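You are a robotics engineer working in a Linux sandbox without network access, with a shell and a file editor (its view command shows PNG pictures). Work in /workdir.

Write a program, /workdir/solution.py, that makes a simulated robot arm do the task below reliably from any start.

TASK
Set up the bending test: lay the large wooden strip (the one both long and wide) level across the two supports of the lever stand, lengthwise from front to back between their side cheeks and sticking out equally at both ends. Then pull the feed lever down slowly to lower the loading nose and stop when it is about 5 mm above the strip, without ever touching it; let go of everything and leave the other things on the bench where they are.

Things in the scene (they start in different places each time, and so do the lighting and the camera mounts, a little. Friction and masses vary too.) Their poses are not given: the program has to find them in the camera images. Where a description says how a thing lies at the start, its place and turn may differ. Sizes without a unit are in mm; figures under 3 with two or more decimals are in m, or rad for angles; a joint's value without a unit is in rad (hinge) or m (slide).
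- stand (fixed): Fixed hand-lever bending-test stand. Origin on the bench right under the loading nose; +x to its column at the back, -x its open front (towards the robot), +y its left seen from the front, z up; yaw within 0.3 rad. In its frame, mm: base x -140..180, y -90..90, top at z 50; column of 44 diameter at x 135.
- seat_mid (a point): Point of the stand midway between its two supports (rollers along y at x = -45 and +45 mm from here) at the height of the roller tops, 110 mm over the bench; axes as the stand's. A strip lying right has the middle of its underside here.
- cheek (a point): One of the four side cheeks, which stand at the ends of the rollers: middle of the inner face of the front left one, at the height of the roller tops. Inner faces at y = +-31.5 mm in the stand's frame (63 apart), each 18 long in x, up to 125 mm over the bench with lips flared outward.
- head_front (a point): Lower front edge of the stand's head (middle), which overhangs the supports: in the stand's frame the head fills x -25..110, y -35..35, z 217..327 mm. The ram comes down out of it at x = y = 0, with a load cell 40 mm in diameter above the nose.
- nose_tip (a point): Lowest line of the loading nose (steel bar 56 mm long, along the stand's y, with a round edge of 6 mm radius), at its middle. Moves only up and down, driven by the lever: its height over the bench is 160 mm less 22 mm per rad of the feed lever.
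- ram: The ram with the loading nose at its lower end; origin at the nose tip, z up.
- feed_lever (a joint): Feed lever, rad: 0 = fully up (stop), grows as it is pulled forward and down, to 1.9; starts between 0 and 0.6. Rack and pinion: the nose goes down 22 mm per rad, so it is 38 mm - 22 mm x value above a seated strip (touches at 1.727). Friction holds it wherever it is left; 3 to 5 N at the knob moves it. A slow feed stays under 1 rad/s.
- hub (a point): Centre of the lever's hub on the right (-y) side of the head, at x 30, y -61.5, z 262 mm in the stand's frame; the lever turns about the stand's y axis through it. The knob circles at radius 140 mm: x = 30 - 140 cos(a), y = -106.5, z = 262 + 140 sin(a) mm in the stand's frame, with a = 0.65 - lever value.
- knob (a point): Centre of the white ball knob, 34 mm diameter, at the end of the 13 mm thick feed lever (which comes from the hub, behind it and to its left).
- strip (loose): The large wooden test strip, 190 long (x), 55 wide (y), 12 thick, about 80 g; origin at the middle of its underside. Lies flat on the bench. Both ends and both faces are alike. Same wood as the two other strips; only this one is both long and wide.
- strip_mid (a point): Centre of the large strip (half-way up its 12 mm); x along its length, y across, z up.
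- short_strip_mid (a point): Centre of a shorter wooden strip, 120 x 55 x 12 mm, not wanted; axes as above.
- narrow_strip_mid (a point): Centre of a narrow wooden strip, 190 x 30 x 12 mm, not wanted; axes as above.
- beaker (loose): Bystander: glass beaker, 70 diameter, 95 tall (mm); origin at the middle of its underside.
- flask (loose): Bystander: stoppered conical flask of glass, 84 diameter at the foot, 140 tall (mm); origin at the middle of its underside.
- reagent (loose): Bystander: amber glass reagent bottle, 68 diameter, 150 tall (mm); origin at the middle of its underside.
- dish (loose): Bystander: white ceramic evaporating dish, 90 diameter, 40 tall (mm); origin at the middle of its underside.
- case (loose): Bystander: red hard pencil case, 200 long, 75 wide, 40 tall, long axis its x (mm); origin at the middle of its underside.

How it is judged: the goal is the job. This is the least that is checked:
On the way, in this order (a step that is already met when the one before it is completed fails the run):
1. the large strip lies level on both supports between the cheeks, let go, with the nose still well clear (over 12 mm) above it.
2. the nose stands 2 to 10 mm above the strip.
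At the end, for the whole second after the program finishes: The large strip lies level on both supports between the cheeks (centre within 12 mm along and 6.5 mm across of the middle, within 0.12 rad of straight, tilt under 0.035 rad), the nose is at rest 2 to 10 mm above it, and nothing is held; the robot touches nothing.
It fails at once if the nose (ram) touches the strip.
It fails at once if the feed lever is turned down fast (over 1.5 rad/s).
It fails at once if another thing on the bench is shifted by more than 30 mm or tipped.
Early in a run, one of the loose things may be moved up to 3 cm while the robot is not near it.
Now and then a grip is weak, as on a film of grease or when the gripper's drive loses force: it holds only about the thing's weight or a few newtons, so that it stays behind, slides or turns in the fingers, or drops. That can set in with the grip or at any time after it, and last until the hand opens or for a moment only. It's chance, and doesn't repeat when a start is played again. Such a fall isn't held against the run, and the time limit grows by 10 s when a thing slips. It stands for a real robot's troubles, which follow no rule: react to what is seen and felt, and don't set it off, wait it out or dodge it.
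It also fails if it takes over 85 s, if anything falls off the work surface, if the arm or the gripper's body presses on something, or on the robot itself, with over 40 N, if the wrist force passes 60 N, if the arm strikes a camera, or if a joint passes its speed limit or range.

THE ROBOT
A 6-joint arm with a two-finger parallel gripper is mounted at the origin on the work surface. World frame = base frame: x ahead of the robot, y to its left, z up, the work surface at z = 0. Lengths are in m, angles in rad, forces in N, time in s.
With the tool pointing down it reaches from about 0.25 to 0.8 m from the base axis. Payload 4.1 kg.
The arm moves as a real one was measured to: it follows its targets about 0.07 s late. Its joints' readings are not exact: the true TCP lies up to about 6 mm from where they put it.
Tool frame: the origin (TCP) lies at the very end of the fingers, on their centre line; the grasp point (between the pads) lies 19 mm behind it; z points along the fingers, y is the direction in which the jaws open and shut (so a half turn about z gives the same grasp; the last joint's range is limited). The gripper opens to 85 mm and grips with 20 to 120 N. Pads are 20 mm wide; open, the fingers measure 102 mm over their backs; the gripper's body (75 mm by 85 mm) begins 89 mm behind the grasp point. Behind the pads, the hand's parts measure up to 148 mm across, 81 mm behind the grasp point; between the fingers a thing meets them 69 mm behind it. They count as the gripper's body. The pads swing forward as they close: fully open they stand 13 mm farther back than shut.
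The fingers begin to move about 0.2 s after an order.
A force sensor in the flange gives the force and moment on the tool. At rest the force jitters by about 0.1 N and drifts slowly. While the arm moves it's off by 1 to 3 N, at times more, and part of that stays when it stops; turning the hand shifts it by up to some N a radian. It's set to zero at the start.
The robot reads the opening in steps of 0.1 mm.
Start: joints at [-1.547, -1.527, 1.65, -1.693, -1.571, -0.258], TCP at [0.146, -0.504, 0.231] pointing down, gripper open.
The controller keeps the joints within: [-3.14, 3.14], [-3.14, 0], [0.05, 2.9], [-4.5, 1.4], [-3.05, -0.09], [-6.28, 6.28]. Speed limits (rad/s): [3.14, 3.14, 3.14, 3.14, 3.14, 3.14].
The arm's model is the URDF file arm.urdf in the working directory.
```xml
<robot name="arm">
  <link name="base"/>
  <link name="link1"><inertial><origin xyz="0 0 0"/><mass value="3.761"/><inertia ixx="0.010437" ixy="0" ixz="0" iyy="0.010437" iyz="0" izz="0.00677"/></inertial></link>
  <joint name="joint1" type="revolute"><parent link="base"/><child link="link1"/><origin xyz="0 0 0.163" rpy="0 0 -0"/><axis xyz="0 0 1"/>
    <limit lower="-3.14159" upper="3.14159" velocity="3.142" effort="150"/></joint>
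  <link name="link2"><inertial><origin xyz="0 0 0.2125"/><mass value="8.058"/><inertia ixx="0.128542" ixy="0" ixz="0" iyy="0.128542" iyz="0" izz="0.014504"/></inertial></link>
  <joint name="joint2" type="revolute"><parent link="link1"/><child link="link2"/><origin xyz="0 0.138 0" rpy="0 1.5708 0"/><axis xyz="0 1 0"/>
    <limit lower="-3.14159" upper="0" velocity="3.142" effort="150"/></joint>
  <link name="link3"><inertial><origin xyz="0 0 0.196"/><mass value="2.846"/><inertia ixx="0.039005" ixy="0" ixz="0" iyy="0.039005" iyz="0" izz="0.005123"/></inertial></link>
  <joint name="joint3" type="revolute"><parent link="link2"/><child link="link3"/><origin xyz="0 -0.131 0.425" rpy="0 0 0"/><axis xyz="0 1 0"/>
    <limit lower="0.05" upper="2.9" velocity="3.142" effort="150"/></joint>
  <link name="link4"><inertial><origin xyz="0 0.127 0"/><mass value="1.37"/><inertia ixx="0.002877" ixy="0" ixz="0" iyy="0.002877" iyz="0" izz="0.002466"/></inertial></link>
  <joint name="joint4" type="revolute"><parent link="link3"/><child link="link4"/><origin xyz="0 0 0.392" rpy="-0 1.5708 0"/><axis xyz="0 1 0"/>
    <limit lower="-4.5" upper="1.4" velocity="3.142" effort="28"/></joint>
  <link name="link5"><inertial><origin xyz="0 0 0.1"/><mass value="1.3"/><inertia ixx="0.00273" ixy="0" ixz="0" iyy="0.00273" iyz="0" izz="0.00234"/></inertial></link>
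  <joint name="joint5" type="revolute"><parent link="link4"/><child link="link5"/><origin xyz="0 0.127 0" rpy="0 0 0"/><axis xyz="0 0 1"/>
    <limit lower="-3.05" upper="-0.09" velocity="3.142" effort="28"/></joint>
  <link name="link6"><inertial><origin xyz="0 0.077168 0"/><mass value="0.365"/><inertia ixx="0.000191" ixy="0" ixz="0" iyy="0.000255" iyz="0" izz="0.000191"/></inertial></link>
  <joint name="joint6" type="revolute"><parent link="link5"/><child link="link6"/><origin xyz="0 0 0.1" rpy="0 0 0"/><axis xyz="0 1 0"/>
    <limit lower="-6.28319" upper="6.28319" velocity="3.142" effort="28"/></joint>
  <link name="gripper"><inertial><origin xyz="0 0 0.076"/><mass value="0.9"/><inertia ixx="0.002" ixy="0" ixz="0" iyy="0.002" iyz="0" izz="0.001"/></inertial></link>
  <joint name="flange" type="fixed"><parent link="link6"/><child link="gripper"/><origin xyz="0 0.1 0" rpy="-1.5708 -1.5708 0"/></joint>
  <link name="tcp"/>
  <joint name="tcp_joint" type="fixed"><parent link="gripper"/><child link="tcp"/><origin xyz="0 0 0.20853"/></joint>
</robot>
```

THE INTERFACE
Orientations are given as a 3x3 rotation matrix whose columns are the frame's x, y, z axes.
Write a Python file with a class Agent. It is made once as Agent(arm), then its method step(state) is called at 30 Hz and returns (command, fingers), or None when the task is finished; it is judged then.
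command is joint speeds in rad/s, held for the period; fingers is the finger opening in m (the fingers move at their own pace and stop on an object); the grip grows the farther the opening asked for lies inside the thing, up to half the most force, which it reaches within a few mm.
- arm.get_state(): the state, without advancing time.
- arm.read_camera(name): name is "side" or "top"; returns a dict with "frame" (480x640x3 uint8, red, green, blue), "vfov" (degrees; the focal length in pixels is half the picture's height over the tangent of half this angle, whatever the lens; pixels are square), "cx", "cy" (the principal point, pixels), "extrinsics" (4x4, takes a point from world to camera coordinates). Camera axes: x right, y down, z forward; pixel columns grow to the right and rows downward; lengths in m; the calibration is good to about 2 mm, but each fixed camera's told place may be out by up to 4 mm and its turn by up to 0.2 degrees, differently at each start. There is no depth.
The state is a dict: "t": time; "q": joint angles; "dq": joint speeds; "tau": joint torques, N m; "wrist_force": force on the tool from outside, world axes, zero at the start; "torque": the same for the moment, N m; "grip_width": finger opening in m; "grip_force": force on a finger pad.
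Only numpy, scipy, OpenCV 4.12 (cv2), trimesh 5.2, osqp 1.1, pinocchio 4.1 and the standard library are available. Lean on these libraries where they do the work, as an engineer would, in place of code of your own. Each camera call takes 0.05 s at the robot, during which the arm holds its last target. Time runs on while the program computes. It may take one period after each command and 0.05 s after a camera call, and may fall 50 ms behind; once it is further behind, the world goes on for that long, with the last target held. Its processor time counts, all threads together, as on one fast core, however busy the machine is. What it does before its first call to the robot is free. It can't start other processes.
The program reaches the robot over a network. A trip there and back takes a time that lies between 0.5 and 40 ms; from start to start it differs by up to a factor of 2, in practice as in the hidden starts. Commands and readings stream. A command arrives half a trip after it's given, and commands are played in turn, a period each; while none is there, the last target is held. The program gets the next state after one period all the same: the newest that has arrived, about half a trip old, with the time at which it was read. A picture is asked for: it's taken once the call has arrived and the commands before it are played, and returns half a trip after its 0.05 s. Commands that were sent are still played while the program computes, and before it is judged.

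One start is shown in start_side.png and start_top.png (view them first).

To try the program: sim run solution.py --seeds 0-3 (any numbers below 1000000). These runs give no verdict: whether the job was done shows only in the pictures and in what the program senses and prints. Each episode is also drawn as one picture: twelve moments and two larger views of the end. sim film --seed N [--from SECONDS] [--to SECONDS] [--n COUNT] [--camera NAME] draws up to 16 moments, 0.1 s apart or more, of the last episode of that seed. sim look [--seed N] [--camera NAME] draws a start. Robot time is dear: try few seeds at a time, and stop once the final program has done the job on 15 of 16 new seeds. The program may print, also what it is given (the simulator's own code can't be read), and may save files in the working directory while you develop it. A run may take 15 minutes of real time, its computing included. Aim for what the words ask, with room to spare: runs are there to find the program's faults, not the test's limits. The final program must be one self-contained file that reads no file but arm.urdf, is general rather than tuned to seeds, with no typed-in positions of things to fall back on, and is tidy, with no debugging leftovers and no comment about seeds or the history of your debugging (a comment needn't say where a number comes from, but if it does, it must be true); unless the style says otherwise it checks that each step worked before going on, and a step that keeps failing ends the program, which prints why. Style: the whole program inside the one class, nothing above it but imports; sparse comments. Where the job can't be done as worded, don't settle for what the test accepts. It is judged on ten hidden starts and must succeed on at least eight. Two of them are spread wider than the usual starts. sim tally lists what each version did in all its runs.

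View /workdir/start_side.png

View /workdir/start_top.png

```bash
cd /workdir; ls -la; sim --help; sim run --help; sim look --help; sim film --help; nproc; cat arm.urdf | head -50
```

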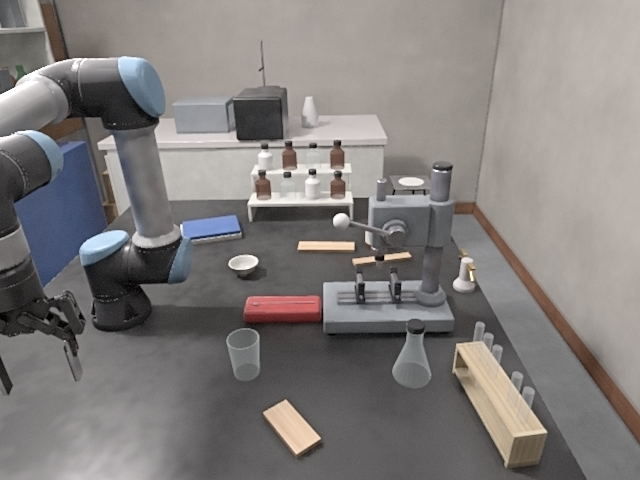

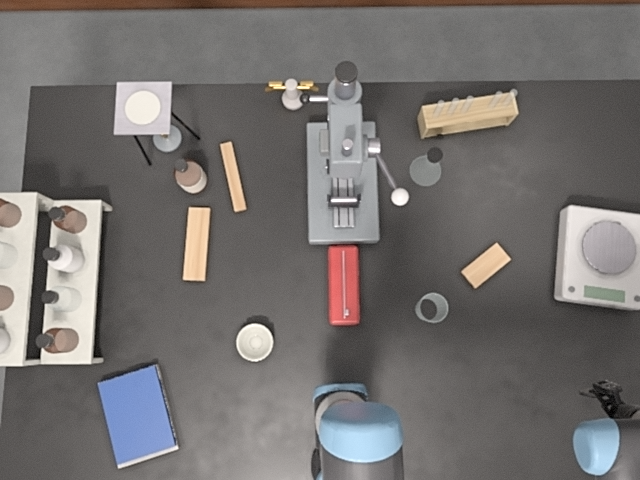

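```text
total 800
drwxr-xr-x  3 agent agent   4096 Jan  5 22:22 .
drwxr-xr-x 23 root  root    4096 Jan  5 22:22 ..
-rw-r--r--  1 agent agent   2854 Jan  1  1970 arm.urdf
drwxr-xr-x  2 agent agent   4096 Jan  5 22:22 pics
-rw-r--r--  1 agent agent 391049 Jan  1  1970 start_side.png
-rw-r--r--  1 agent agent 408288 Jan  1  1970 start_top.png
usage: sim [-h] {run,look,film,tally} ...

positional arguments:
  {run,look,film,tally}

options:
  -h, --help            show this help message and exit
usage: sim run [-h] [--seeds SEEDS] [--film] program

positional arguments:
  program

options:
  -h, --help     show this help message and exit
  --seeds SEEDS
  --film
usage: sim look [-h] [--seed SEED] [--camera CAMERA]

options:
  -h, --help       show this help message and exit
  --seed SEED
  --camera CAMERA
usage: sim film [-h] [--seed SEED] [--from START] [--to STOP] [--n N]
                [--camera CAMERA]

options:
  -h, --help       show this help message and exit
  --seed SEED
  --from START
  --to STOP
  --n N
  --camera CAMERA
4
<robot name="arm">
  <link name="base"/>
  <link name="link1"><inertial><origin xyz="0 0 0"/><mass value="3.761"/><inertia ixx="0.010437" ixy="0" ixz="0" iyy="0.010437" iyz="0" izz="0.00677"/></inertial></link>
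  <joint name="joint1" type="revolute"><parent link="base"/><child link="link1"/><origin xyz="0 0 0.163" rpy="0 0 -0"/><axis xyz="0 0 1"/>
    <limit lower="-3.14159" upper="3.14159" velocity="3.142" effort="150"/></joint>
  <link name="link2"><inertial><origin xyz="0 0 0.2125"/><mass value="8.058"/><inertia ixx="0.128542" ixy="0" ixz="0" iyy="0.128542" iyz="0" izz="0.014504"/></inertial></link>
  <joint name="joint2" type="revolute"><parent link="link1"/><child link="link2"/><origin xyz="0 0.138 0" rpy="0 1.5708 0"/><axis xyz="0 1 0"/>
    <limit lower="-3.14159" upper="0" velocity="3.142" effort="150"/></joint>
  <link name="link3"><inertial><origin xyz="0 0 0.196"/><mass value="2.846"/><inertia ixx="0.039005" ixy="0" ixz="0" iyy="0.039005" iyz="0" izz="0.005123"/></inertial></link>
  <joint name="joint3" type="revolute"><parent link="link2"/><child link="link3"/><origin xyz="0 -0.131 0.425" rpy="0 0 0"/><axis xyz="0 1 0"/>
    <limit lower="0.05" upper="2.9" velocity="3.142" effort="150"/></joint>
  <link name="link4"><inertial><origin xyz="0 0.127 0"/><mass value="1.37"/><inertia ixx="0.002877" ixy="0" ixz="0" iyy="0.002877" iyz="0" izz="0.002466"/></inertial></link>
  <joint name="joint4" type="revolute"><parent link="link3"/><child link="link4"/><origin xyz="0 0 0.392" rpy="-0 1.5708 0"/><axis xyz="0 1 0"/>
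    <limit lower="-4.5" upper="1.4" velocity="3.142" effort="28"/></joint>
  <link name="link5"><inertial><origin xyz="0 0 0.1"/><mass value="1.3"/><inertia ixx="0.00273" ixy="0" ixz="0" iyy="0.00273" iyz="0" izz="0.00234"/></inertial></link>
  <joint name="joint5" type="revolute"><parent link="link4"/><child link="link5"/><origin xyz="0 0.127 0" rpy="0 0 0"/><axis xyz="0 0 1"/>
    <limit lower="-3.05" upper="-0.09" velocity="3.142" effort="28"/></joint>
  <link name="link6"><inertial><origin xyz="0 0.077168 0"/><mass value="0.365"/><inertia ixx="0.000191" ixy="0" ixz="0" iyy="0.000255" iyz="0" izz="0.000191"/></inertial></link>
  <joint name="joint6" type="revolute"><parent link="link5"/><child link="link6"/><origin xyz="0 0 0.1" rpy="0 0 0"/><axis xyz="0 1 0"/>
    <limit lower="-6.28319" upper="6.28319" velocity="3.142" effort="28"/></joint>
  <link name="gripper"><inertial><origin xyz="0 0 0.076"/><mass value="0.9"/><inertia ixx="0.002" ixy="0" ixz="0" iyy="0.002" iyz="0" izz="0.001"/></inertial></link>
  <joint name="flange" type="fixed"><parent link="link6"/><child link="gripper"/><origin xyz="0 0.1 0" rpy="-1.5708 -1.5708 0"/></joint>
  <link name="tcp"/>
  <joint name="tcp_joint" type="fixed"><parent link="gripper"/><child link="tcp"/><origin xyz="0 0 0.20853"/></joint>
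</robot>
```

```bash
cd /workdir; for s in 1 2 3; do time sim look --seed $s; done; ls pics; sim tally; python -c "import matplotlib; print(matplotlib.__version__)"; python -V
```

```text
picture: /workdir/pics/look_1.png
picture: /workdir/pics/look_2.png
picture: /workdir/pics/look_3.png
look_1.png
look_2.png
look_3.png
no runs yet
Python 3.13.15

real	0m2.396s
user	0m0.029s
sys	0m0.004s

real	0m2.449s
user	0m0.031s
sys	0m0.004s

real	0m2.200s
user	0m0.032s
sys	0m0.004s
Traceback (most recent call last):
  File "<string>", line 1, in <module>
    import matplotlib; print(matplotlib.__version__)
    ^^^^^^^^^^^^^^^^^
ModuleNotFoundError: No module named 'matplotlib'
```

View /workdir/pics/look_1.png

View /workdir/pics/look_2.png

View /workdir/pics/look_3.png

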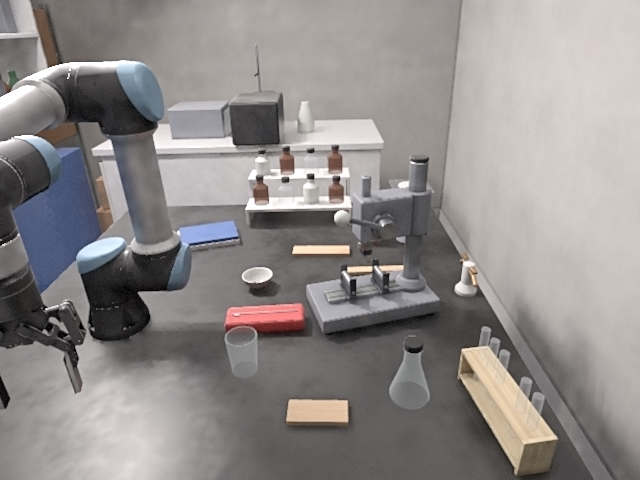

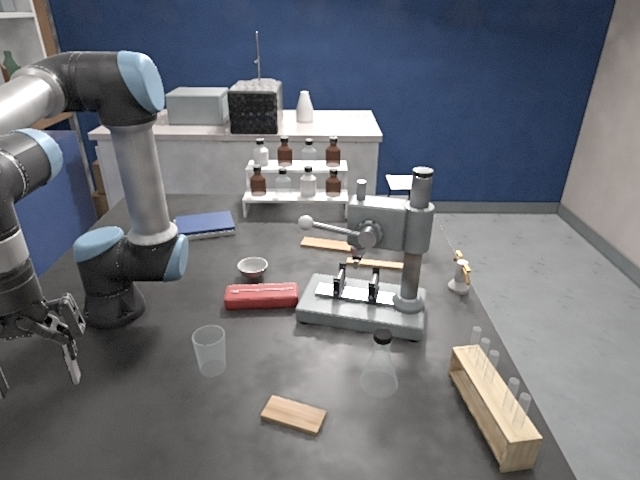

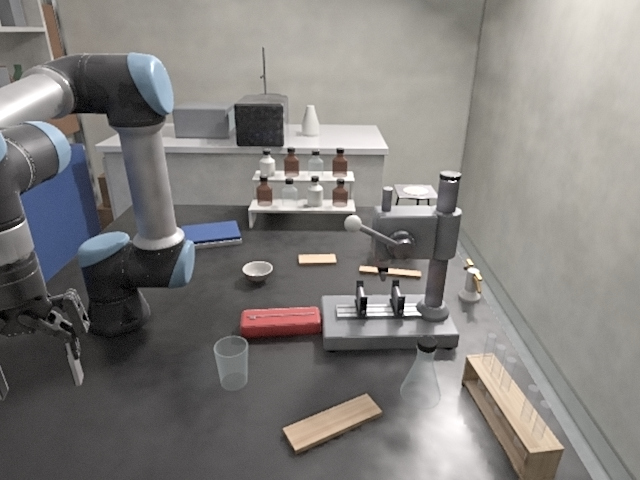

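```bash
cd /workdir; mkdir -p data; cat > grab.py <<'E'
import numpy as np, pickle, os, time
class Agent:
    def __init__(s, arm): s.arm=arm
    def step(s, st):
        d={'st':st}
        for c in ('top','side'):
            d[c]=[s.arm.read_camera(c) for _ in range(3)]
        n='data/g_%d.pkl'%(time.time()*1000)
        pickle.dump(d,open(n,'wb')); print(n, s.arm.get_state()['t'])
        return None
E
time sim run grab.py --seeds 0-11; ls data pics
```

```text
seed 0: ran (1.66 s)
  peaks (forces smoothed over 0.04 s; joint_speed as a share of its limit): {'wrist_N': 0.03, 'joint_speed': 0.0}
  printed:
    data/g_1799188006454.pkl 0.3583
seed 1: ran (1.66 s)
  peaks (forces smoothed over 0.04 s; joint_speed as a share of its limit): {'wrist_N': 0.03, 'joint_speed': 0.0}
  printed:
    data/g_1799188006080.pkl 0.3583
seed 2: ran (1.67 s)
  peaks (forces smoothed over 0.04 s; joint_speed as a share of its limit): {'wrist_N': 0.03, 'joint_speed': 0.0}
  printed:
    data/g_1799188006074.pkl 0.3667
seed 3: ran (1.67 s)
  peaks (forces smoothed over 0.04 s; joint_speed as a share of its limit): {'wrist_N': 0.03, 'joint_speed': 0.0}
  printed:
    data/g_1799188005967.pkl 0.3667
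seed 4: ran (1.67 s)
  peaks (forces smoothed over 0.04 s; joint_speed as a share of its limit): {'wrist_N': 0.03, 'joint_speed': 0.0}
  printed:
    data/g_1799188011475.pkl 0.3667
seed 5: ran (1.7 s)
  peaks (forces smoothed over 0.04 s; joint_speed as a share of its limit): {'wrist_N': 0.03, 'joint_speed': 0.0}
  printed:
    data/g_1799188011860.pkl 0.3917
seed 6: ran (1.69 s)
  peaks (forces smoothed over 0.04 s; joint_speed as a share of its limit): {'wrist_N': 0.03, 'joint_speed': 0.0}
  printed:
    data/g_1799188011663.pkl 0.3833
seed 7: ran (1.67 s)
  peaks (forces smoothed over 0.04 s; joint_speed as a share of its limit): {'wrist_N': 0.03, 'joint_speed': 0.0}
  printed:
    data/g_1799188012744.pkl 0.3667
seed 8: ran (1.67 s)
  peaks (forces smoothed over 0.04 s; joint_speed as a share of its limit): {'wrist_N': 0.03, 'joint_speed': 0.0}
  printed:
    data/g_1799188017079.pkl 0.3667
seed 9: ran (1.66 s)
  peaks (forces smoothed over 0.04 s; joint_speed as a share of its limit): {'wrist_N': 0.03, 'joint_speed': 0.0}
  printed:
    data/g_1799188017413.pkl 0.3583
seed 10: ran (1.69 s)
  peaks (forces smoothed over 0.04 s; joint_speed as a share of its limit): {'wrist_N': 0.03, 'joint_speed': 0.0}
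  printed:
    data/g_1799188017613.pkl 0.3833
seed 11: ran (1.67 s)
  peaks (forces smoothed over 0.04 s; joint_speed as a share of its limit): {'wrist_N': 0.03, 'joint_speed': 0.0}
  printed:
    data/g_1799188018290.pkl 0.3667
12 run
data:
g_1799188005967.pkl
g_1799188006074.pkl
g_1799188006080.pkl
g_1799188006454.pkl
g_1799188011475.pkl
g_1799188011663.pkl
g_1799188011860.pkl
g_1799188012744.pkl
g_1799188017079.pkl
g_1799188017413.pkl
g_1799188017613.pkl
g_1799188018290.pkl

pics:
look_1.png
look_2.png
look_3.png

real	0m18.095s
user	0m0.039s
sys	0m0.013s
```

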